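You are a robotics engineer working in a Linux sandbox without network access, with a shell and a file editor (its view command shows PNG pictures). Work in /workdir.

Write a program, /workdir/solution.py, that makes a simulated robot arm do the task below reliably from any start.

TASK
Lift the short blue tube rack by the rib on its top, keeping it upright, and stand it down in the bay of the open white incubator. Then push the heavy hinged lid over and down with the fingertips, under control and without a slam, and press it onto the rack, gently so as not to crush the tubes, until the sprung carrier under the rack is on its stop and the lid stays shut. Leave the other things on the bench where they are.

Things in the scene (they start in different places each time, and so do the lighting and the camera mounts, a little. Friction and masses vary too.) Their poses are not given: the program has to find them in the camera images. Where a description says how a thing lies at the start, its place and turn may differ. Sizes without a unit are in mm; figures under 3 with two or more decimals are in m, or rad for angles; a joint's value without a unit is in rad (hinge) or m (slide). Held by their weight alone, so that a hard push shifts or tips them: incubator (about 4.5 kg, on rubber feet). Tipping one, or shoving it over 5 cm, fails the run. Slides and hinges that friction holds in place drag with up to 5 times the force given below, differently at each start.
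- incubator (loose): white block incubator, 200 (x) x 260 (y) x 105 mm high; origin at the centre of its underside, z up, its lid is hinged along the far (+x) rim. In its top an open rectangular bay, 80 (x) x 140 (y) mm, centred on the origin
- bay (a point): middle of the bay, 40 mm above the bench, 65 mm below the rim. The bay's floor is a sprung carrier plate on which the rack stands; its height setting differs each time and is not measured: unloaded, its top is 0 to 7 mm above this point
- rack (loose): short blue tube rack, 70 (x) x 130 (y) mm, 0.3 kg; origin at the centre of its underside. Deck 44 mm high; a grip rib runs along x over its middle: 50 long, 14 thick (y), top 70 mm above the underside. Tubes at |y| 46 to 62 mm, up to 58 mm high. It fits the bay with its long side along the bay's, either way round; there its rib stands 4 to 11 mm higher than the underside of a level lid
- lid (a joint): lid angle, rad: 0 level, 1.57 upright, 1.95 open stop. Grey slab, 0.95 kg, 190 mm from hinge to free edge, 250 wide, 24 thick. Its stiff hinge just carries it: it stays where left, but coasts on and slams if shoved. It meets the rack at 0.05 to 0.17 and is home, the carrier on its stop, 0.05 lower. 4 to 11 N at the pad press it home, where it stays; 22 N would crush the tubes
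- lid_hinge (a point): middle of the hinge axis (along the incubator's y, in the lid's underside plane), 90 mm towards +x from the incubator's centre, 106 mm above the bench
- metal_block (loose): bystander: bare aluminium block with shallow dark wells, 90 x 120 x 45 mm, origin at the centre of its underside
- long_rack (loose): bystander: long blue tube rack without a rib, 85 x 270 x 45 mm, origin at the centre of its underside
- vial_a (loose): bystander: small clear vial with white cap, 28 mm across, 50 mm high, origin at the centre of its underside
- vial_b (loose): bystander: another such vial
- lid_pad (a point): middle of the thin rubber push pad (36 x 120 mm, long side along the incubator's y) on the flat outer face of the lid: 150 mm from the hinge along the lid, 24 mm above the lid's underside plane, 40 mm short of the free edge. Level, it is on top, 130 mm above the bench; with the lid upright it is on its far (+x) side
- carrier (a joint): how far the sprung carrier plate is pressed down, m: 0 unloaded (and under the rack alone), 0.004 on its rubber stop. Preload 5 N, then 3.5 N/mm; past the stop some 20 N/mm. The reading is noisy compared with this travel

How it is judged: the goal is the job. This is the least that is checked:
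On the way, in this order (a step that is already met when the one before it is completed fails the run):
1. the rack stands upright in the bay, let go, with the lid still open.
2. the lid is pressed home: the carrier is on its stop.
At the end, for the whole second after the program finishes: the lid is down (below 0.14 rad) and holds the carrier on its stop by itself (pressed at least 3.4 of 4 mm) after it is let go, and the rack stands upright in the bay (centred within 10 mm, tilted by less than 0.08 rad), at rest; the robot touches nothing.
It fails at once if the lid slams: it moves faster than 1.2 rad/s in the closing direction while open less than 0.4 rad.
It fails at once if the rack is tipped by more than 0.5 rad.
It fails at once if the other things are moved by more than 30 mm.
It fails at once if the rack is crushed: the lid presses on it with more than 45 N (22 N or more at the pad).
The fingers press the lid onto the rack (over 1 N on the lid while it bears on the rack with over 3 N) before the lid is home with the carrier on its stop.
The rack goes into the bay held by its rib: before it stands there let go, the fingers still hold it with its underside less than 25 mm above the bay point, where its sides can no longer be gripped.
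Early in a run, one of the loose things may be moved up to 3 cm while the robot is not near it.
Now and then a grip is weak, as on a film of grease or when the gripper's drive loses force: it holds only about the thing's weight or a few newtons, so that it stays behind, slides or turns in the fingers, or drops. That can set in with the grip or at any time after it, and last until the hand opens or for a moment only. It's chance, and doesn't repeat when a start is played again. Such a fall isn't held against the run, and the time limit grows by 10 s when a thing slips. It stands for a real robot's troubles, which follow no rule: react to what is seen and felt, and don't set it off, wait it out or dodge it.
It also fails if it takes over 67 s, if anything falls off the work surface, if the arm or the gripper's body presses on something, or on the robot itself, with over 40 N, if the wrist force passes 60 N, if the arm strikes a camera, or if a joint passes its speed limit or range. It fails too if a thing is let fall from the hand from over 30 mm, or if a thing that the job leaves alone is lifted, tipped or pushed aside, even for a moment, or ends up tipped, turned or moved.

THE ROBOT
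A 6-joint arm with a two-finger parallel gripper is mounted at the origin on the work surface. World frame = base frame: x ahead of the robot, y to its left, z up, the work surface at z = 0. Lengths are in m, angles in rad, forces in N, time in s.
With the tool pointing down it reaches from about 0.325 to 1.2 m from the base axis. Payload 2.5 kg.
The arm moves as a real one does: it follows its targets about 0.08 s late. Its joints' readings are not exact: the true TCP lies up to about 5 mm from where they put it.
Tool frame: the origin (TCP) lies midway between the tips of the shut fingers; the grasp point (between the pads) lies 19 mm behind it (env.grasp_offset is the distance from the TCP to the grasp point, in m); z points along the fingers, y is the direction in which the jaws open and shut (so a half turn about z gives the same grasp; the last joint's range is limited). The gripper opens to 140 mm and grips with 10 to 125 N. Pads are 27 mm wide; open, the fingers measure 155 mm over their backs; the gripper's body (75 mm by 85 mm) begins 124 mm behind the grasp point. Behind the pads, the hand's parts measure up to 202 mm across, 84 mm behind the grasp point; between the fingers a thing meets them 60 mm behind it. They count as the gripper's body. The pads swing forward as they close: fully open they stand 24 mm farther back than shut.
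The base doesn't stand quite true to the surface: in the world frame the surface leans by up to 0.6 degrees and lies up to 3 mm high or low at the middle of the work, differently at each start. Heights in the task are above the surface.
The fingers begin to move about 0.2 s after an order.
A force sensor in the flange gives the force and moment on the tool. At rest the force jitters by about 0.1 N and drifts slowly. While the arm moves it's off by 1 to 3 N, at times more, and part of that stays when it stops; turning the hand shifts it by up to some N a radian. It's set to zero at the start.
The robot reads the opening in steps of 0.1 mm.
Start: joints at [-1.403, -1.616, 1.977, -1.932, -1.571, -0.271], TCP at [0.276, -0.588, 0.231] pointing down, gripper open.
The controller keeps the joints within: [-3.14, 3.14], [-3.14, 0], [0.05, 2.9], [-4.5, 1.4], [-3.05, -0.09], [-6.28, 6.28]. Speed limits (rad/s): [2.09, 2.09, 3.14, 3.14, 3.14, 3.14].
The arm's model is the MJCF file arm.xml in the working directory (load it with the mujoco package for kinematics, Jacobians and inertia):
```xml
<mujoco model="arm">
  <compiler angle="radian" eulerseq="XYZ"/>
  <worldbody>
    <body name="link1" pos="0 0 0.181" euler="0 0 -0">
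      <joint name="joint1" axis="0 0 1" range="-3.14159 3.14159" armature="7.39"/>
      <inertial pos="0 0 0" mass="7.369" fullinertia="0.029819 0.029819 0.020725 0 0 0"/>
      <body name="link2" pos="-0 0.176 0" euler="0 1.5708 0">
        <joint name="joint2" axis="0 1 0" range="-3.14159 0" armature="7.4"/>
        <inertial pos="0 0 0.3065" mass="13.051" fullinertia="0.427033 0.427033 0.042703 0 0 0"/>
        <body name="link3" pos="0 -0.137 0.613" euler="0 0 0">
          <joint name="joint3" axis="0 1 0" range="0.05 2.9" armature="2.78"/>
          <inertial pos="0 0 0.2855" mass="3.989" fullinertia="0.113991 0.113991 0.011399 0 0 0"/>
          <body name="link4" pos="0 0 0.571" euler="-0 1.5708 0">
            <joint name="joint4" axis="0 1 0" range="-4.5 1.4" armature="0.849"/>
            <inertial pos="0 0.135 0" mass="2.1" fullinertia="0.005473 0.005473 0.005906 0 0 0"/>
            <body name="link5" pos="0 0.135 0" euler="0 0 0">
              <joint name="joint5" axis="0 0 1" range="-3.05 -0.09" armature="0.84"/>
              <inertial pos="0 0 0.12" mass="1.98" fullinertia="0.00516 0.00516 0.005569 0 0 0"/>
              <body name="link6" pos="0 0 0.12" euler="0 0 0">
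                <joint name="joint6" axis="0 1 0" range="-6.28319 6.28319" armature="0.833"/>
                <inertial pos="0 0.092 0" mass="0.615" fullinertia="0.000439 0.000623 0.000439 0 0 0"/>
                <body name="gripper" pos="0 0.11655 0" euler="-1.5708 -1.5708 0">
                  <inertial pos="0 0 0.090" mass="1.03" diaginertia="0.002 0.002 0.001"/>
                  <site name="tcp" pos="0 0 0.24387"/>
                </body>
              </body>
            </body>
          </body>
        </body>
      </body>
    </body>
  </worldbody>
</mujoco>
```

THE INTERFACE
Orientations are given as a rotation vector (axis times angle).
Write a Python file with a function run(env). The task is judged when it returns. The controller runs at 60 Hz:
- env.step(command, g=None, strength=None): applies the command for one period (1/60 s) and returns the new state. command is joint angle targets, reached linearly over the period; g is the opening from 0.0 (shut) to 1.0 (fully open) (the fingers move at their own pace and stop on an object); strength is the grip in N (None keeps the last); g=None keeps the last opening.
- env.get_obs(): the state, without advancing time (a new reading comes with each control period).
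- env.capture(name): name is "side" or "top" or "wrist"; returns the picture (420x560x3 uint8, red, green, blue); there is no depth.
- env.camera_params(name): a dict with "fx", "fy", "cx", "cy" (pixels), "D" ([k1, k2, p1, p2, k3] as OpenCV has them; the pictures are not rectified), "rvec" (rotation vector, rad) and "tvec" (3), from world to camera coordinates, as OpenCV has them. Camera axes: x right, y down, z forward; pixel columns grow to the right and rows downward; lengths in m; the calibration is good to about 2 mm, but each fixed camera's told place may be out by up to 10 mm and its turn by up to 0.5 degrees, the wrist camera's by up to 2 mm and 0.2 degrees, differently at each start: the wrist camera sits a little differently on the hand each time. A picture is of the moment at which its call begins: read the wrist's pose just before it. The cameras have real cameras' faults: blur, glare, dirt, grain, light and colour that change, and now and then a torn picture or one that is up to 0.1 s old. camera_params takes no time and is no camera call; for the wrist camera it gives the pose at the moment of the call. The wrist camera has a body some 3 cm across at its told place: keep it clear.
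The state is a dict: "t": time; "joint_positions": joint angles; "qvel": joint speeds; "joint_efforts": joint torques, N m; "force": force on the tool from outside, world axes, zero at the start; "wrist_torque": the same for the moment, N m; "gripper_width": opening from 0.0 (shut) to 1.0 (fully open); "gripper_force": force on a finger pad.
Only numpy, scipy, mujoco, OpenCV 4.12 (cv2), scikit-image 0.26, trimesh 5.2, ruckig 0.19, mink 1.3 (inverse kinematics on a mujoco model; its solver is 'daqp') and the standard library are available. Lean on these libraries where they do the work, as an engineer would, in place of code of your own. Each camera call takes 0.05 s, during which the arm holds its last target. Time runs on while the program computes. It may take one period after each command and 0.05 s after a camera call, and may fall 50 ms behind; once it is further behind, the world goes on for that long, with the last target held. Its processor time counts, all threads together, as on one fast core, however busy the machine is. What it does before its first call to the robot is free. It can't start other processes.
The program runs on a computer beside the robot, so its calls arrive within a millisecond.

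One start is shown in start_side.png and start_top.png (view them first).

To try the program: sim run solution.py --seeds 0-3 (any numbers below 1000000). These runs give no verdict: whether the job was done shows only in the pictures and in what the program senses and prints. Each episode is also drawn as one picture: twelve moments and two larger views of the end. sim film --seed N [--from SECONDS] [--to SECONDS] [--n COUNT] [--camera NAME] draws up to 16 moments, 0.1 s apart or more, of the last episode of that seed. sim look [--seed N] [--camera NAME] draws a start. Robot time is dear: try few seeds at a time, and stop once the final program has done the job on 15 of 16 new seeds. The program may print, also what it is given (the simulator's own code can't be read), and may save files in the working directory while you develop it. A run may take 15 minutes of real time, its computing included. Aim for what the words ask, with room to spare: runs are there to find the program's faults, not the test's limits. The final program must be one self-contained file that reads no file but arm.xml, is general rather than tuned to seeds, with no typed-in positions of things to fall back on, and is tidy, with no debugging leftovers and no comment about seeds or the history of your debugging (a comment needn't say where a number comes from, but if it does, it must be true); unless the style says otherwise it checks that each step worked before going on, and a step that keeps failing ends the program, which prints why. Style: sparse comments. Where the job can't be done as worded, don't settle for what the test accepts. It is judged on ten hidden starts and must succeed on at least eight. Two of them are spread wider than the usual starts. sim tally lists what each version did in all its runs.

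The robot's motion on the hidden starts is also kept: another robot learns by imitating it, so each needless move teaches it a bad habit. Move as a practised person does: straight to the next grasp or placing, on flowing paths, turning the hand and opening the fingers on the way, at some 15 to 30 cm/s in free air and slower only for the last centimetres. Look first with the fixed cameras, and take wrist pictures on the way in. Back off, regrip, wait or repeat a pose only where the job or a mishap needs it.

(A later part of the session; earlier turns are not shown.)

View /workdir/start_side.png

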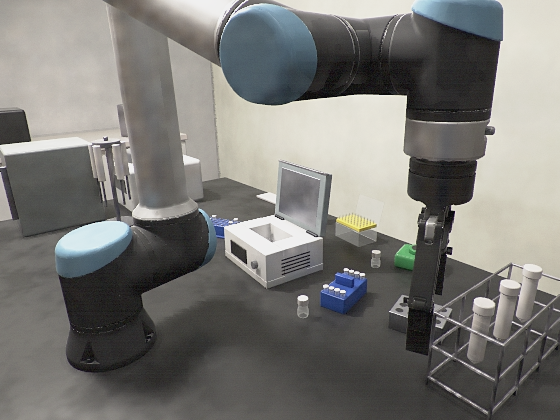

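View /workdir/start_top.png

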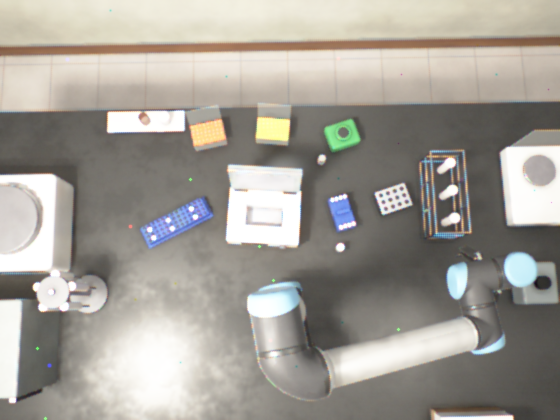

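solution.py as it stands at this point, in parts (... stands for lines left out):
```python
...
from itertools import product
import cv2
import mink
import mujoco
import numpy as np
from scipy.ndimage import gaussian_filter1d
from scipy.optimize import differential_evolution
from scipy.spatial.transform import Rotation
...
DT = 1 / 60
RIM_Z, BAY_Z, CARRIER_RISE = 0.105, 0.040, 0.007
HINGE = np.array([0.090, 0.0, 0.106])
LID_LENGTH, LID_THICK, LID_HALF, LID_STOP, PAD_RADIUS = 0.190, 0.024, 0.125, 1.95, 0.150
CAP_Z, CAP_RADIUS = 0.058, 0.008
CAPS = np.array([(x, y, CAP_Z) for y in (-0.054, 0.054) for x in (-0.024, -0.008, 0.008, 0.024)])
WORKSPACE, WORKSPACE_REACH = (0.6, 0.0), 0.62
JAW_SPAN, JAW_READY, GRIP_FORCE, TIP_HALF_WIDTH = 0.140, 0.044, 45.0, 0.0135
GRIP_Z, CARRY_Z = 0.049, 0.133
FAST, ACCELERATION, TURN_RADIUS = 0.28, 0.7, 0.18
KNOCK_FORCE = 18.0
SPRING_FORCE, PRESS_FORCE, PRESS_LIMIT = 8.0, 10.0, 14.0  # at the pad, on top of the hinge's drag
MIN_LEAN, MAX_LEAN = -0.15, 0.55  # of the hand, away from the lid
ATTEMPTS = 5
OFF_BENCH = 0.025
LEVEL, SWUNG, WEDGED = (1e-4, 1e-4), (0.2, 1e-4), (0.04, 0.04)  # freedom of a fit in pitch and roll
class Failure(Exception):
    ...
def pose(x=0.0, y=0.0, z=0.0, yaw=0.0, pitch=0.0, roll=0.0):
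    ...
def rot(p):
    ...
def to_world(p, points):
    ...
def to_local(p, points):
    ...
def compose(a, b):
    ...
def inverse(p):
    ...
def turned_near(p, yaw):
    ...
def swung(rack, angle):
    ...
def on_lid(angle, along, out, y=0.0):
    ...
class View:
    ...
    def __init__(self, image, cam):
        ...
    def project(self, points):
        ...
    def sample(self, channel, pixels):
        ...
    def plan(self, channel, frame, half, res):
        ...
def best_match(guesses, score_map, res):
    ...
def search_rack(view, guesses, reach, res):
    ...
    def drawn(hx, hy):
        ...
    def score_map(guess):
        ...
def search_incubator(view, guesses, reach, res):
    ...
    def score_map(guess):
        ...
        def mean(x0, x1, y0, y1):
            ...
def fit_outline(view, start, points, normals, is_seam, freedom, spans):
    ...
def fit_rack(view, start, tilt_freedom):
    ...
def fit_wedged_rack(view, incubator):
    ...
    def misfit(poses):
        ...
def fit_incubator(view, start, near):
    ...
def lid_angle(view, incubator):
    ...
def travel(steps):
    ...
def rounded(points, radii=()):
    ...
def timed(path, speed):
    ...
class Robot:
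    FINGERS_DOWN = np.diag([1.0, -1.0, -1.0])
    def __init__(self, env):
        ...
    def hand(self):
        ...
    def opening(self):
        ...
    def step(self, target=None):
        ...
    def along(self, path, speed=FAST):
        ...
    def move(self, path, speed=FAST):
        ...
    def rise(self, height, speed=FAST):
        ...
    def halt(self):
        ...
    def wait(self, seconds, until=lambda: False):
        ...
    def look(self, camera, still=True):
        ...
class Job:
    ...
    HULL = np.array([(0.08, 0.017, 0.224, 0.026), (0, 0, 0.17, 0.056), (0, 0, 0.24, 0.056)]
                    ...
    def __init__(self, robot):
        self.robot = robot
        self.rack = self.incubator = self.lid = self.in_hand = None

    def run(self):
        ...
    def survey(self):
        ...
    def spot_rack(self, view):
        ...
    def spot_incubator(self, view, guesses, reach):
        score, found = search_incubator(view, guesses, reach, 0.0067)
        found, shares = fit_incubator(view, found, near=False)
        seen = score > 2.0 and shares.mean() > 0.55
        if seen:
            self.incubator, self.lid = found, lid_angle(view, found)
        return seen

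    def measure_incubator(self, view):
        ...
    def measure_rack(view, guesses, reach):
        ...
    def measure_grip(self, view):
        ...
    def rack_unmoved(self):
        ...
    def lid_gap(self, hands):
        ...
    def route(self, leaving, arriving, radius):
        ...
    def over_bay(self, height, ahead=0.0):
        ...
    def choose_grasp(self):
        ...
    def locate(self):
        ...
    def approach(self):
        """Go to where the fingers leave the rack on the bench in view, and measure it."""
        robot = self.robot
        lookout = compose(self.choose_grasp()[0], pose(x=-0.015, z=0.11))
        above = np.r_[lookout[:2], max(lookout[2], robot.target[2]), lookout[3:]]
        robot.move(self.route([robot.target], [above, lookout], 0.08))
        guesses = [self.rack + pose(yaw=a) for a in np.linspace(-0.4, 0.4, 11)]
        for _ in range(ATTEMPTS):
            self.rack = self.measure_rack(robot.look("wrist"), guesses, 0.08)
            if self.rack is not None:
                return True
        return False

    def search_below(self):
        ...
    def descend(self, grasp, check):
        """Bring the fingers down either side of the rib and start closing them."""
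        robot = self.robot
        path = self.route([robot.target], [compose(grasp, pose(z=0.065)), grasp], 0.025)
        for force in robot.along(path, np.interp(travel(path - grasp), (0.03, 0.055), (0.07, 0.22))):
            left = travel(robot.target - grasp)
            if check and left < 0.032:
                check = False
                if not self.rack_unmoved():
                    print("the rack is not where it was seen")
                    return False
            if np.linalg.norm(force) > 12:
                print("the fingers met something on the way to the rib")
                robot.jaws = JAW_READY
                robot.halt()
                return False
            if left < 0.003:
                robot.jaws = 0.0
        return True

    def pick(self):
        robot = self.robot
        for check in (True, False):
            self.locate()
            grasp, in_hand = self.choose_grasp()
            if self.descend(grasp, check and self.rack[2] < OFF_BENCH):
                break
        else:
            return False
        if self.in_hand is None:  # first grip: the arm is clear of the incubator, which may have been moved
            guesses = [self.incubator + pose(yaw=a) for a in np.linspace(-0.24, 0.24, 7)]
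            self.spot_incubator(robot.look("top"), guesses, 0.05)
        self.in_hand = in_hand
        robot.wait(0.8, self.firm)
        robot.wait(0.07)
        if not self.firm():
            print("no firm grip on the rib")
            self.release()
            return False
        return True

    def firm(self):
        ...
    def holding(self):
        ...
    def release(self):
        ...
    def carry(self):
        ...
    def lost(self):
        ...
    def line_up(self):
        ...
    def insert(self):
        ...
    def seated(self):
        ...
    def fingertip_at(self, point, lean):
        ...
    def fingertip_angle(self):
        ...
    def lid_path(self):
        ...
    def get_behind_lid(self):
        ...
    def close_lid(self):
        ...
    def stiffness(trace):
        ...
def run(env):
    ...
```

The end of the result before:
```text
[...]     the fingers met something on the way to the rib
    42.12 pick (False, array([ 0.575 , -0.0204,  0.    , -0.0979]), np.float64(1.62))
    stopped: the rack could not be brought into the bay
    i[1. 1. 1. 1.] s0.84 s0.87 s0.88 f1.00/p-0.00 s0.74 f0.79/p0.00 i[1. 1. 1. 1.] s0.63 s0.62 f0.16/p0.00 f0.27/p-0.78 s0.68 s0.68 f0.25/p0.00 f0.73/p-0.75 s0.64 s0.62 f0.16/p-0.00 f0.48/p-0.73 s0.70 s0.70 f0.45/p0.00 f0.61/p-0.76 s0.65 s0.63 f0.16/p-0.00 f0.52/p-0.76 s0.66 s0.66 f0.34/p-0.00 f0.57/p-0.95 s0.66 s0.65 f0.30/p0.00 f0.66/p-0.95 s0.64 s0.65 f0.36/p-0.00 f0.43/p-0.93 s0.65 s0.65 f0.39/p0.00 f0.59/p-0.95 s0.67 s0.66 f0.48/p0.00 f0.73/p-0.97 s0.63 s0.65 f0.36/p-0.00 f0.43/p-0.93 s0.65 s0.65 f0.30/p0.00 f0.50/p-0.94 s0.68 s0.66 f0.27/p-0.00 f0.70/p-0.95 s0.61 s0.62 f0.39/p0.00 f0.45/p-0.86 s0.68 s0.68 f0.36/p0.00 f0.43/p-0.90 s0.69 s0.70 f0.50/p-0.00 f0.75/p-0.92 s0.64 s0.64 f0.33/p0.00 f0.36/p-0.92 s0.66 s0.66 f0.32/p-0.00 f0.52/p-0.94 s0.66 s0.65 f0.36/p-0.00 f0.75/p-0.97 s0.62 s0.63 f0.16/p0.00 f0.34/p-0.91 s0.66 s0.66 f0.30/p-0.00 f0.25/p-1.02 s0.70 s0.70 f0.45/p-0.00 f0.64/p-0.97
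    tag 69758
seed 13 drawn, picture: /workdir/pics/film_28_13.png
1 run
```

```bash
cd /workdir; python - <<'E'
s=open('solution.py').read()
def rp(a,b):
    global s
    assert a in s,a
    s=s.replace(a,b)
rp("for check in (True, False):","for check in (True, False, False):")
rp("""        else:
            return False
        if self.in_hand is None""","""        else:
            raise Failure("the fingers cannot get down to the rib")
        if self.in_hand is None""")
rp("self.incubator, self.lid = found, lid_angle(view, found)","self.incubator, self.lid = found, max(self.lid, lid_angle(view, found))")
rp("self.rack = self.incubator = self.lid = self.in_hand = None","self.rack = self.incubator = self.in_hand = None\n        self.lid = 0.0  # the widest angle seen: the safe side for reaching behind it")
open('solution.py','w').write(s)
E
cat solution.py; awk 'length>120' solution.py
```

```text
"""Stand the short tube rack in the incubator's bay, then close the lid and press it home.

A pose is (x, y, z, yaw, pitch, roll) of a frame whose z points up; the hand's pose is that of
the TCP with z up along the fingers and x towards the wrist camera.
"""
from itertools import product

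import cv2
import mink
import mujoco
import numpy as np
from scipy.ndimage import gaussian_filter1d
from scipy.optimize import differential_evolution
from scipy.spatial.transform import Rotation

cv2.setNumThreads(1)

DT = 1 / 60
RIM_Z, BAY_Z, CARRIER_RISE = 0.105, 0.040, 0.007
HINGE = np.array([0.090, 0.0, 0.106])
LID_LENGTH, LID_THICK, LID_HALF, LID_STOP, PAD_RADIUS = 0.190, 0.024, 0.125, 1.95, 0.150
CAP_Z, CAP_RADIUS = 0.058, 0.008
CAPS = np.array([(x, y, CAP_Z) for y in (-0.054, 0.054) for x in (-0.024, -0.008, 0.008, 0.024)])
WORKSPACE, WORKSPACE_REACH = (0.6, 0.0), 0.62

JAW_SPAN, JAW_READY, GRIP_FORCE, TIP_HALF_WIDTH = 0.140, 0.044, 45.0, 0.0135
GRIP_Z, CARRY_Z = 0.049, 0.133
FAST, ACCELERATION, TURN_RADIUS = 0.28, 0.7, 0.18
KNOCK_FORCE = 18.0
SPRING_FORCE, PRESS_FORCE, PRESS_LIMIT = 8.0, 10.0, 14.0  # at the pad, on top of the hinge's drag
MIN_LEAN, MAX_LEAN = -0.15, 0.55  # of the hand, away from the lid
ATTEMPTS = 5
OFF_BENCH = 0.025
LEVEL, SWUNG, WEDGED = (1e-4, 1e-4), (0.2, 1e-4), (0.04, 0.04)  # freedom of a fit in pitch and roll


class Failure(Exception):
    pass


# ---------------------------------------------------------------- geometry

def pose(x=0.0, y=0.0, z=0.0, yaw=0.0, pitch=0.0, roll=0.0):
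    return np.array([x, y, z, yaw, pitch, roll], float)


def rot(p):
    return Rotation.from_euler("ZYX", p[..., 3:]).as_matrix()


def to_world(p, points):
    return np.asarray(points) @ rot(p).T + p[:3]


def to_local(p, points):
    return (np.asarray(points) - p[:3]) @ rot(p)


def compose(a, b):
    angles = Rotation.from_matrix(rot(a) @ rot(b)).as_euler("ZYX")
    return turned_near(np.r_[to_world(a, b[:3]), angles], a[3] + b[3])


def inverse(p):
    return np.r_[-p[:3] @ rot(p), Rotation.from_matrix(rot(p).T).as_euler("ZYX")]


def turned_near(p, yaw):
    return p + pose(yaw=2 * np.pi * np.round((yaw - p[3]) / (2 * np.pi)))


def swung(rack, angle):
    """The rack's pose after a turn about the jaws' axis, at the height of its caps."""
    return compose(compose(rack, pose(z=CAP_Z, pitch=angle)), pose(z=-CAP_Z))


def on_lid(angle, along, out, y=0.0):
    """Point of the lid, in the incubator's frame."""
    c, s = np.cos(angle), np.sin(angle)
    return HINGE + np.stack(np.broadcast_arrays(out * s - along * c, y, along * s + out * c), -1)


# ---------------------------------------------------------------- vision

class View:
    """One picture from the top or wrist camera, rectified, with its calibration."""

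    def __init__(self, image, cam):
        self.K = np.array([[cam["fx"], 0, cam["cx"]], [0, cam["fy"], cam["cy"]], [0, 0, 1.0]])
        self.R = Rotation.from_rotvec(cam["rvec"]).as_matrix()
        self.t = np.asarray(cam["tvec"], float)
        self.eye = -self.R.T @ self.t
        if np.any(cam["D"]):
            image = cv2.undistort(image, self.K, np.asarray(cam["D"], float))
        r, g, b = cv2.split(cv2.GaussianBlur(image.astype(np.float32), (0, 0), 0.8))
        self.white = (r + g) / 2
        self.blue = np.maximum(b - np.maximum(r, g), 0) / (b + 30)

    def project(self, points):
        c = (points @ self.R.T + self.t) @ self.K.T
        return c[..., :2] / c[..., 2:]

    def sample(self, channel, pixels):
        p = pixels.astype(np.float32)
        return cv2.remap(channel, p[..., 0], p[..., 1], cv2.INTER_LINEAR, borderMode=cv2.BORDER_REPLICATE)

    def plan(self, channel, frame, half, res):
        """The channel laid onto the frame's xy plane; columns run along x, rows along y."""
        nx, ny = half
        H = self.R @ rot(frame) @ np.array([[res, 0, -nx * res], [0, res, -ny * res], [0, 0, 0]])
        H[:, 2] += self.R @ frame[:3] + self.t
        return cv2.warpPerspective(channel, self.K @ H, (2 * nx + 1, 2 * ny + 1),
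                                   flags=cv2.INTER_LINEAR | cv2.WARP_INVERSE_MAP, borderMode=cv2.BORDER_REPLICATE)


def best_match(guesses, score_map, res):
    """Slide each guessed pose in its own plane; score_map(guess) is centred on the guess."""
    best = (-np.inf, None)
    for guess in guesses:
        scores = score_map(guess)
        _, score, _, (col, row) = cv2.minMaxLoc(scores)
        if score > best[0]:
            shift = (np.array([col, row]) - (np.array(scores.shape[::-1]) - 1) / 2) * res
            best = (score, compose(guess, pose(*shift)))
    return best


def search_rack(view, guesses, reach, res):
    """Correlate with a blue deck that has a row of white caps at each end."""
    def drawn(hx, hy):
        nx, ny = round(hx / res), round(hy / res)
        x, y = np.meshgrid(np.arange(-nx, nx + 1) * res, np.arange(-ny, ny + 1) * res)
        near = np.hypot(x[..., None] - CAPS[:, 0], y[..., None] - CAPS[:, 1]).min(-1)
        caps = np.clip((CAP_RADIUS - near) / res + 0.5, 0, 1)
        deck = np.clip(np.minimum(0.036 - abs(x), 0.064 - abs(y)) / res + 0.5, 0, 1)
        return caps.astype(np.float32), (deck * (1 - caps)).astype(np.float32)

    layers = ((view.white, drawn(0.034, 0.060)[0]), (view.blue, drawn(0.056, 0.080)[1]))
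    n = round(reach / res)

    def score_map(guess):
        frame, total = compose(guess, pose(z=CAP_Z)), 0
        for channel, template in layers:
            plan = view.plan(channel, frame, (n + template.shape[1] // 2, n + template.shape[0] // 2), res)
            plan[::2, ::2] += 0.02  # keeps the correlation defined on blank ground
            total = total + cv2.matchTemplate(plan, template, cv2.TM_CCOEFF_NORMED) / 2
        return total

    return best_match(guesses, score_map, res)


def search_incubator(view, guesses, reach, res):
    """Look for a bright top that drops to dark at its front and at both sides."""
    n, margin = round(reach / res), round(0.16 / res)
    bright = np.sqrt(view.white)

    def score_map(guess):
        sums = cv2.integral(view.plan(bright, guess + pose(z=RIM_Z), (n + margin, n + margin), res))

        def mean(x0, x1, y0, y1):
            c0, c1, r0, r1 = (margin + round(v / res + 0.5) for v in (x0, x1, y0, y1))
            at = lambda r, c: sums[r:r + 2 * n + 1, c:c + 2 * n + 1]
            return (at(r1, c1) - at(r0, c1) - at(r1, c0) + at(r0, c0)) / ((c1 - c0) * (r1 - r0))

        steps = np.array([mean(-0.1, 0.04, 0.11, 0.13) - mean(-0.1, 0.04, 0.13, 0.15),
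                          mean(-0.1, 0.04, -0.13, -0.11) - mean(-0.1, 0.04, -0.15, -0.13),
                          mean(-0.1, -0.08, -0.13, 0.13) - mean(-0.12, -0.1, -0.13, 0.13)])
        return steps.min(0) + steps.mean(0)

    return best_match(guesses, score_map, res)


def fit_outline(view, start, points, normals, is_seam, freedom, spans):
    """Refine a pose on edges (darker along the normal) and dark seams; also tells which points agree.

    freedom is the prior spread of each pose element and of the edges' bloom (in pixels).
    """
    p, step, rows, freedom = start.copy(), np.zeros(7), np.arange(len(points)), np.array(freedom)
    pixels = lambda q: view.project(to_world(q, points))
    for span in spans:
        base = pixels(p)
        way = view.project(to_world(p, points + 1e-3 * normals)) - base
        way /= np.linalg.norm(way, axis=1, keepdims=True)
        offsets = np.arange(-span - 2, span + 2.1, 0.5)
        profile = view.sample(view.white, base[:, None] + offsets[:, None] * way[:, None])
        edge = profile[:, 2:-6] - profile[:, 6:-2]
        seam = np.minimum(profile[:, :-8], profile[:, 8:]) - profile[:, 4:-4]
        response = np.where(is_seam[:, None], seam, edge)
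        k = response[:, 1:-1].argmax(1) + 1
        before, peak, after = (response[rows, k + i] for i in (-1, 0, 1))
        curvature = np.maximum(2 * peak - before - after, 1e-6)
        found = offsets[k + 4] + np.clip((after - before) / (4 * curvature), -0.5, 0.5)
        typical = np.where(is_seam, 4.0, max(0.6 * np.percentile(peak[~is_seam], 75), 6.0))
        strength = np.clip(peak / typical, 0, 1) ** 2 * (peak >= np.maximum(before, after))
        J = np.stack([((pixels(p + 1e-4 * e) - base) * way).sum(1) / 1e-4 for e in np.eye(6)] + [~is_seam], 1)
        step = np.r_[np.zeros(6), step[6]]
        for scale in np.geomspace(span, max(0.5, span / 5), 5):
            weighted = J.T * strength / (1 + ((found - J @ step) / scale) ** 2) ** 2
            step = np.linalg.solve(weighted @ J + np.diag(freedom ** -2),
                                   weighted @ found + np.r_[start - p, 0] / freedom ** 2)
        p = p + step[:6]
    return p, (abs(found - J @ step) < 1.3) & (strength > 0.2)


def fit_rack(view, start, tilt_freedom):
    """Pose from the caps' rims, and the share of the worse row that agrees with it."""
    a = np.linspace(0, 2 * np.pi, 32, endpoint=False)
    normals = np.tile(np.c_[np.cos(a), np.sin(a), 0 * a], (len(CAPS), 1))
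    points = np.repeat(CAPS, len(a), 0) + CAP_RADIUS * normals
    apart = (np.linalg.norm(points[:, None] - CAPS, axis=2) < 1.3 * CAP_RADIUS).sum(1) == 1
    against_deck = normals[:, 1] * np.sign(points[:, 1]) < 0.1
    used = apart & (against_deck | (start[2] < OFF_BENCH))
    p, good = fit_outline(view, start, points[used], normals[used], np.zeros(used.sum(), bool),
                          (0.02, 0.02, 0.02, 0.2, *tilt_freedom, 0.5), (4, 3, 2, 2))
    return p, min(good[points[used, 1] * side > 0].mean() for side in (-1, 1))


def fit_wedged_rack(view, incubator):
    """Pose of a rack that leans in the bay's mouth: its faces cover the blue, its caps the white in it."""
    blue = view.blue > 0.45 * np.percentile(view.plan(view.blue, incubator + pose(z=RIM_Z), (25, 35), 0.004), 95)
    bay = view.project(to_world(incubator, (0, 0, RIM_Z)))
    blobs = cv2.findContours(np.uint8(blue), cv2.RETR_EXTERNAL, cv2.CHAIN_APPROX_NONE)[0]
    if not blobs:
        return None, 0.0
    blob = max(blobs, key=lambda c: (np.linalg.norm(c[:, 0] - bay, axis=1) < 60).sum())
    hull = cv2.dilate(cv2.fillConvexPoly(np.zeros(blue.shape, np.uint8), cv2.convexHull(blob), 1), np.ones((3, 3))) > 0
    bright = view.white > 0.6 * np.percentile(view.white[hull], 95)
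    body, caps = (cv2.GaussianBlur(2 * np.float32(hull & m) - 1, (0, 0), 1.0) for m in (blue, bright & ~blue))
    grid = lambda x, y, z: np.array(list(product(x, y, z)))
    xs, ys, zs = np.linspace(-0.032, 0.032, 8), np.linspace(-0.061, 0.061, 12), np.linspace(0.003, 0.041, 6)
    disc = np.vstack([CAPS + d for d in grid((-0.004, 0.004), (-0.004, 0.004), [0])])
    faces = [(body, grid(xs, ys[2:-2], [0.044]), (0, 0, 1), 0.07 * 0.09),
             (body, grid(0.7 * xs, (-0.003, 0.003), [0.07]), (0, 0, 1), 0.05 * 0.014),
             (caps, disc, (0, 0, 1), 0.003)]
    faces += [(body, grid([0.035 * s], ys, zs), (s, 0, 0), 0.13 * 0.044) for s in (-1, 1)]
    faces += [(body, grid(xs, [0.065 * s], zs), (0, s, 0), 0.07 * 0.044) for s in (-1, 1)]

    def misfit(poses):
        poses, total = poses.T, 0
        R = rot(poses)
        for channel, points, normal, area in faces:
            world = points @ R.transpose(0, 2, 1) + poses[:, None, :3]
            ray = view.eye - world.mean(1)
            facing = np.maximum((R @ normal * ray).sum(1), 0) / np.linalg.norm(ray, axis=1) ** 3
            total = total - area * facing * view.sample(channel, view.project(world)).mean(1)
        return total

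    centre, spread = incubator + pose(z=0.09, yaw=-np.pi), pose(0.06, 0.09, 0.04, 0.9, 1.1, 0.6)
    rough = differential_evolution(misfit, np.c_[centre - spread, centre + spread], popsize=20, maxiter=120, tol=0,
                                   strategy="rand1bin", recombination=0.95, mutation=0.5,
                                   seed=0, polish=False, vectorized=True, updating="deferred").x
    return fit_rack(view, rough, WEDGED)


def fit_incubator(view, start, near):
    """Pose from the top's outer edges and, from near by, the seams in line with the bay's rim.

    Also returns the agreeing share of each line, the two sides first.
    """
    lines = [((-0.095, s * 0.13), (0.035, s * 0.13), (0, s, 0), False) for s in (-1, 1)]
    front_face_hidden = to_local(start, view.eye)[0] > -0.103
    if front_face_hidden or not near:
        lines += [((-0.1, s * 0.005), (-0.1, s * 0.125), (-1, 0, 0), False) for s in (-1, 1)]
    if near:
        lines += [((-0.04, s * 0.075), (-0.04, s * 0.125), (1, 0, 0), True) for s in (-1, 1)]
    n = 25
    starts, ends, normals, is_seam = zip(*lines)
    points = np.vstack([np.linspace((*a, RIM_Z), (*b, RIM_Z), n) for a, b in zip(starts, ends)])
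    p, good = fit_outline(view, start, points, np.repeat(normals, n, 0), np.repeat(is_seam, n),
                          (0.03, 0.03, 0.01 if near else 1e-5, 0.2, *LEVEL, 0.4), (7, 4, 2, 2) if near else (3, 2, 2))
    return p, good.reshape(-1, n).mean(1)


def lid_angle(view, incubator):
    """The angle that puts the lid's far top edge on the strongest drop to the dark bench."""
    angles = np.arange(1.35, LID_STOP + 0.06, 0.01)
    y = np.linspace(-0.115, 0.115, 40)
    shade = [np.median(view.sample(view.white, view.project(to_world(
        incubator, on_lid(angles[:, None] + d, LID_LENGTH, LID_THICK, y)))), axis=1) for d in (-0.025, 0.025)]
    drop = np.sqrt(shade[0]) - np.sqrt(shade[1])
    strong = np.flatnonzero((drop[1:-1] >= np.maximum(drop[:-2], drop[2:])) & (drop[1:-1] > 0.35 * drop.max()))
    return min(angles[strong[-1] + 1], LID_STOP) if len(strong) else LID_STOP


# ---------------------------------------------------------------- motion

def travel(steps):
    """Length of pose differences, with turns counted as arcs."""
    return np.maximum(np.linalg.norm(steps[..., :3], axis=-1), TURN_RADIUS * np.linalg.norm(steps[..., 3:], axis=-1))


def rounded(points, radii=()):
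    """Dense path through the poses, with each corner cut by a parabola."""
    u, parts, last = np.linspace(0, 1, 60)[:, None], [], points[0]
    for i, radius in enumerate(radii, 1):
        corner, ahead = points[i], points[i + 1]
        room = 1.0 if i == len(radii) else 0.5
        a = corner + (last - corner) * min(1.0, radius / (travel(last - corner) + 1e-9))
        b = corner + (ahead - corner) * min(room, radius / (travel(ahead - corner) + 1e-9))
        parts += [last + u * (a - last), (1 - u) ** 2 * a + 2 * u * (1 - u) * corner + u ** 2 * b]
        last = b
    return np.vstack(parts + [last + u * (points[-1] - last)])


def timed(path, speed):
    """Poses one period apart, from rest to rest, within the speed (one value, or one per pose)."""
    arc = np.r_[0, np.cumsum(travel(np.diff(path, axis=0)) + 1e-9)]
    s, ds = np.linspace(0, arc[-1], int(arc[-1] / 0.001) + 4, retstep=True)
    resample = lambda at: np.stack([np.interp(at, arc, column) for column in path.T], 1)
    bend = np.linalg.norm(np.diff(resample(s)[:, :3], 2, axis=0), axis=1) / ds ** 2
< truncated lines 311-476 >
..., 0.004, 0.002)[1], SWUNG)
            if share > best:
                best, found = share, fitted
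            if best > 0.55:
                break
        if found is not None:
            held = turned_near(compose(inverse(hand), found), 0)
            self.in_hand = swung(held, -held[4]) if abs(held[4]) < 0.08 else held
        return found is not None

    def rack_unmoved(self):
        """A last check on the way down; the picture's age leaves only the height in doubt."""
        guesses = [self.rack - pose(z=z) for z in (0, 0.012)]
        found = self.measure_rack(self.robot.look("wrist", still=False), guesses, 0.04)
        return found is not None and np.linalg.norm(found[:2] - self.rack[:2]) < 0.006 and abs(found[3] - self.rack[3]) < 0.06

    # ---- planning

    def lid_gap(self, hands):
        """Least distance between the hand's hull and the open lid."""
        centres = np.einsum("nij,kj->nki", rot(hands), self.HULL[:, :3]) + hands[:, None, :3]
        lid = compose(self.incubator, pose(*on_lid(self.lid, LID_LENGTH / 2, LID_THICK / 2), pitch=self.lid))
        outside = np.maximum(abs(to_local(lid, centres)) - (LID_LENGTH / 2, LID_HALF, LID_THICK / 2), 0)
        return (np.linalg.norm(outside, axis=-1) - self.HULL[:, 3]).min()

    def route(self, leaving, arriving, radius):
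        """Path from the leaving poses to the arriving ones, bowed round the lid if need be."""
        middle = (leaving[-1] + arriving[0]) / 2
        away = rot(self.incubator) @ (-1, 0.7 * np.sign(to_local(self.incubator, middle[:3])[1]), 0)
        radii = [radius] * (len(leaving) - 1) + [0.3] + [radius] * (len(arriving) - 1)
        paths = [rounded([*leaving, middle + pose(*away * bow), *arriving], radii) for bow in np.linspace(0, 0.2, 6)]
        gaps = np.array([self.lid_gap(path[::4]) for path in paths])
        return paths[np.argmax(gaps >= min(0.045, gaps.max() - 0.003))]

    def over_bay(self, height, ahead=0.0):
        """Hand pose that holds the rack over the bay, camera away from the lid, leaning to level the rack."""
        swing = self.in_hand[4]
        rack = compose(self.incubator, pose(ahead, 0, height, -np.pi, swing + np.clip(-swing, MIN_LEAN, MAX_LEAN)))
        return compose(rack, inverse(self.in_hand))

    def choose_grasp(self):
        """Hand pose and the rack's pose in it: least turning, clear of the lid, square to the rib if possible."""
        now, final, options = self.robot.target[3], self.incubator[3] - np.pi, []
        for turn, least_lean in product((0, np.pi), (MIN_LEAN, 0)):
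            rack = turned_near(compose(self.rack, pose(yaw=turn)), (now + final) / 2)
            skew = np.clip(rack[4], least_lean, MAX_LEAN) - rack[4]
            grip = pose(-0.008 * np.sin(skew), 0, GRIP_Z + TIP_HALF_WIDTH * abs(np.sin(skew)), pitch=skew)
            hand = compose(rack, grip)
            cost = abs(hand[3] - now) + 1.2 * abs(hand[3] - final) + abs(skew)
            options.append((cost + 200 * max(0, 0.025 - self.lid_gap(hand[None])), hand, inverse(grip)))
        return min(options, key=lambda option: option[0])[1:]

    # ---- the rack

    def locate(self):
        self.robot.jaws = JAW_READY
        if self.rack is None or self.rack[2] > OFF_BENCH or not self.approach():
            self.search_below()

    def approach(self):
        """Go to where the fingers leave the rack on the bench in view, and measure it."""
        robot = self.robot
        lookout = compose(self.choose_grasp()[0], pose(x=-0.015, z=0.11))
        above = np.r_[lookout[:2], max(lookout[2], robot.target[2]), lookout[3:]]
        robot.move(self.route([robot.target], [above, lookout], 0.08))
        guesses = [self.rack + pose(yaw=a) for a in np.linspace(-0.4, 0.4, 11)]
        for _ in range(ATTEMPTS):
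            self.rack = self.measure_rack(robot.look("wrist"), guesses, 0.08)
            if self.rack is not None:
                return True
        return False

    def search_below(self):
        """Find a fallen rack: upright on the bench, in the bay or on the incubator, or wedged in the bay."""
        robot, levels = self.robot, self.incubator[2] + np.array([0, BAY_Z + CARRIER_RISE / 2, RIM_Z])
        robot.wait(1.0, lambda: robot.opening > 0.026)
        for height in (0.15, 0.24, 0.32):
            if robot.target[2] < levels[0] + height - 0.03:
                robot.rise(levels[0] + height - robot.target[2])
            view = robot.look("wrist")
            guesses = [pose(*robot.target[:2], z, a) for z in levels for a in np.arange(0, np.pi, 0.2)]
            rough = search_rack(view, guesses, height, 0.004)[1]
            rough = search_rack(view, [rough + pose(yaw=a) for a in np.linspace(-0.15, 0.15, 7)], 0.016, 0.002)[1]
            found, share = fit_rack(view, rough, LEVEL)
            if abs(found[2] - levels).min() > 0.012:
                share = 0.0
            if share < 0.8 and np.linalg.norm(robot.target[:2] - self.incubator[:2]) < 0.15:
                found, share = max((found, share), fit_wedged_rack(view, self.incubator), key=lambda fit: fit[1])
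            if share > 0.6:
                self.rack = found
                return
        raise Failure("the rack is not below the hand, or has fallen over")

    def descend(self, grasp, check):
        """Bring the fingers down either side of the rib and start closing them."""
        robot = self.robot
        path = self.route([robot.target], [compose(grasp, pose(z=0.065)), grasp], 0.025)
        for force in robot.along(path, np.interp(travel(path - grasp), (0.03, 0.055), (0.07, 0.22))):
            left = travel(robot.target - grasp)
            if check and left < 0.032:
                check = False
                if not self.rack_unmoved():
                    print("the rack is not where it was seen")
                    return False
            if np.linalg.norm(force) > 12:
                print("the fingers met something on the way to the rib")
                robot.jaws = JAW_READY
                robot.halt()
                return False
            if left < 0.003:
                robot.jaws = 0.0
        return True

    def pick(self):
        robot = self.robot
        for check in (True, False, False):
            self.locate()
            grasp, in_hand = self.choose_grasp()
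            if self.descend(grasp, check and self.rack[2] < OFF_BENCH):
                break
        else:
            raise Failure("the fingers cannot get down to the rib")
        if self.in_hand is None:  # first grip: the arm is clear of the incubator, which may have been moved
            guesses = [self.incubator + pose(yaw=a) for a in np.linspace(-0.24, 0.24, 7)]
            self.spot_incubator(robot.look("top"), guesses, 0.05)
        self.in_hand = in_hand
        robot.wait(0.8, self.firm)
        robot.wait(0.07)
        if not self.firm():
            print("no firm grip on the rib")
            self.release()
            return False
        return True

    def firm(self):
        return self.holding() and self.robot.obs["gripper_force"] > 0.6 * GRIP_FORCE

    def holding(self):
        return 0.007 < self.robot.opening < 0.019

    def release(self):
        self.robot.jaws = JAW_READY
        if not self.robot.wait(1.5, lambda: self.robot.opening > 0.026):
            raise Failure("the fingers do not open")

    def carry(self):
        robot = self.robot
        hover = self.over_bay(CARRY_Z, ahead=0.005)
        corners = to_local(self.incubator, to_world(self.rack, list(product((-0.035, 0.035), (-0.065, 0.065), [0]))))
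        lifted = robot.target + pose(z=CARRY_Z - corners[:, 2].min())
        gap = (abs(corners[:, :2]) - (0.115, 0.13)).max(1).min()
        path = self.route([robot.target, lifted], [hover], np.clip(0.025 + gap, 0.025, 0.07))
        for force in robot.along(path, np.interp(path[:, 2] - path[0, 2], (0.005, 0.03), (0.08, FAST))):
            if np.linalg.norm(force) > KNOCK_FORCE:
                robot.halt()
                raise Failure("the rack met something on the way to the bay")
            if robot.pace < 1 or not self.holding():
                robot.pace -= 0.07
                if robot.pace <= 0:
                    break
        return self.holding() or self.lost()

    def lost(self):
        print("the rack slipped from the fingers")
        self.rack = None
        return False

    def line_up(self):
        """Measure the bay and the held rack in one picture; False if the rack is gone."""
        robot = self.robot
        for _ in range(ATTEMPTS):
            view = robot.look("wrist")
            if not self.holding():
                return False
            if self.measure_incubator(view) and self.measure_grip(view):
                return True
            robot.move(rounded([robot.target, self.over_bay(CARRY_Z, ahead=0.005)]))
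        raise Failure("the wrist camera does not show the bay and the held rack")

    def insert(self):
        robot, floor = self.robot, BAY_Z - 0.014
        for _ in range(ATTEMPTS):
            if not self.line_up():
                return self.lost()
            aligned, down = self.over_bay(RIM_Z + 0.017), self.over_bay(floor)
            path = rounded([robot.target, aligned, down], [0.009])
            speed = np.interp(path[:, 2] - down[2] + floor, (0.05, 0.062, 0.088, 0.097, 0.11, 0.12),
                              (0.022, 0.1, 0.1, 0.04, 0.04, 0.12))
            for force in robot.along(path, speed):
                if force[2] > 5.5 or np.linalg.norm(force[:2]) > 12 or not self.holding():
                    break
            robot.halt()
            height = to_local(self.incubator, compose(robot.hand, self.in_hand)[:3])[2]
            if height < BAY_Z + CARRIER_RISE + 0.012:
                self.release()
                return self.seated()
            if not self.holding():
                return self.lost()
            print("the rack met something above the bay's floor")
            robot.rise(max(CARRY_Z - height, 0.005), 0.12)
        raise Failure("the rack does not go into the bay")

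    def seated(self):
        expected = compose(self.incubator, pose(z=BAY_Z + CARRIER_RISE / 2, yaw=-np.pi))
        for _ in range(ATTEMPTS):
            found = self.measure_rack(self.robot.look("wrist"), [expected], 0.008)
            if found is not None and np.all(abs(to_local(expected, found[:3])) < (0.009, 0.009, 0.013)):
                return True
        print("the rack does not stand true in the bay")
        self.rack = None
        return False

    # ---- the lid

    def fingertip_at(self, point, lean):
        """Hand pose with the shut fingertips' leading edge at a point of the incubator's frame."""
        zero = np.zeros_like(lean)
        tcp = point + TIP_HALF_WIDTH * np.stack([np.cos(lean), zero, -np.sin(lean)], -1)
        angles = np.stack([zero + self.incubator[3] - np.pi, -lean, zero], -1)
        return np.concatenate([to_world(self.incubator, tcp), angles], -1)

    def fingertip_angle(self):
        """The lid's angle if its pad is under the fingertips."""
        x, _, z = to_local(self.incubator, to_world(self.robot.hand, (TIP_HALF_WIDTH, 0, 0))) - HINGE
        return np.arctan2(z, -x) - np.arctan2(LID_THICK, PAD_RADIUS)

    def lid_path(self):
        """Up from the bay, over the lid's free edge, onto its pad and round the hinge."""
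        lid, start = self.lid, self.robot.target
        lean = lid - np.pi / 2 + 0.4
        angles = np.linspace(lid + 0.07, -0.07, 300)
        leans = lean * np.sin(np.pi / 2 * np.clip((angles - 0.55) / (lid - 0.55), 0, 1)) ** 2
        arc = self.fingertip_at(on_lid(angles, PAD_RADIUS, LID_THICK), leans)
        points = [np.r_[start[:2], self.incubator[2] + 0.18, start[3:]],
                  self.fingertip_at(on_lid(lid, LID_LENGTH + 0.033, -0.035), 0.3 * lean),
                  self.fingertip_at(on_lid(lid, LID_LENGTH + 0.033, LID_THICK + 0.038), 0.9 * lean),
                  self.fingertip_at(on_lid(lid + 0.07, PAD_RADIUS, LID_THICK + 0.022), lean)]
        if start[2] > points[0][2]:
            points = points[2:]
        reach = rounded([start, *points, arc[0]], [0.045] * (len(points) - 1) + [0.022])
        sweep = np.interp(angles, (0.2, 0.3, 0.4, 0.65, lid - 0.2, lid - 0.05), (0.025, 0.04, 0.075, 0.15, 0.15, 0.06))
        return np.vstack([reach, arc]), np.r_[np.full(len(reach), FAST), sweep]

    def get_behind_lid(self):
        """Returns the rest of the motion, once the fingertips are down behind the lid."""
        robot = self.robot
        for _ in range(2):
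            motion = robot.along(*self.lid_path())
            for force in motion:
                if robot.target[2] > self.incubator[2] + 0.13:
                    robot.jaws = 0.0
                tip = to_local(self.incubator, robot.target[:3])
                if tip[0] > HINGE[0] and np.linalg.norm(tip - HINGE) < PAD_RADIUS + 0.02:
                    return motion
                if np.linalg.norm(force) > 14:
                    break
            robot.halt()
            print("the fingers met the lid sooner than expected")
            robot.rise(self.incubator[2] + HINGE[2] + LID_LENGTH + 0.04 - robot.target[2])
            self.lid = LID_STOP
        raise Failure("the fingers could not get behind the lid")

    def close_lid(self):
        """Swing the lid down, then press until the carrier's spring gives way to its stiff stop."""
        robot, drag, trace, home = self.robot, [], [], False
        for force in self.get_behind_lid():
            angle = self.fingertip_angle()
            lever = on_lid(angle, PAD_RADIUS, LID_THICK) - HINGE
            push = np.cross(lever, force @ rot(self.incubator))[1] / PAD_RADIUS
            if angle > 0.23:
                drag = drag[-14:] + [push]
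                if push > KNOCK_FORCE + 4:
                    break
                continue
            push -= np.median(drag)
            trace.append((angle * PAD_RADIUS, push))
            robot.pace += 0.5 * (np.clip(1 - push / SPRING_FORCE, 0.1, 1) - robot.pace)
            home = push > PRESS_FORCE and self.stiffness(trace) > 1400
            if home or push > PRESS_LIMIT:
                break
        robot.halt()
        angle = self.fingertip_angle()
        robot.rise(0.06, 0.2)
        if not home or angle > 0.16:
            raise Failure(f"the lid did not go home: it stopped at {angle:.2f} rad")
        print(f"the lid is home at {angle:.2f} rad, pressed with {push:.1f} N")

    @staticmethod
    def stiffness(trace):
        """Rise of the push, in N/m, over the last of the pad's travel."""
        height, push = np.array(trace).T
        last = height < height[-1] + 0.0006
        return -np.polyfit(height[last], push[last], 1)[0] if last.sum() > 3 else 0.0


def run(env):
    try:
        Job(Robot(env)).run()
    except Failure as why:
        print(f"stopped: {why}")
        return found is not None and np.linalg.norm(found[:2] - self.rack[:2]) < 0.006 and abs(found[3] - self.rack[3]) < 0.06
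```

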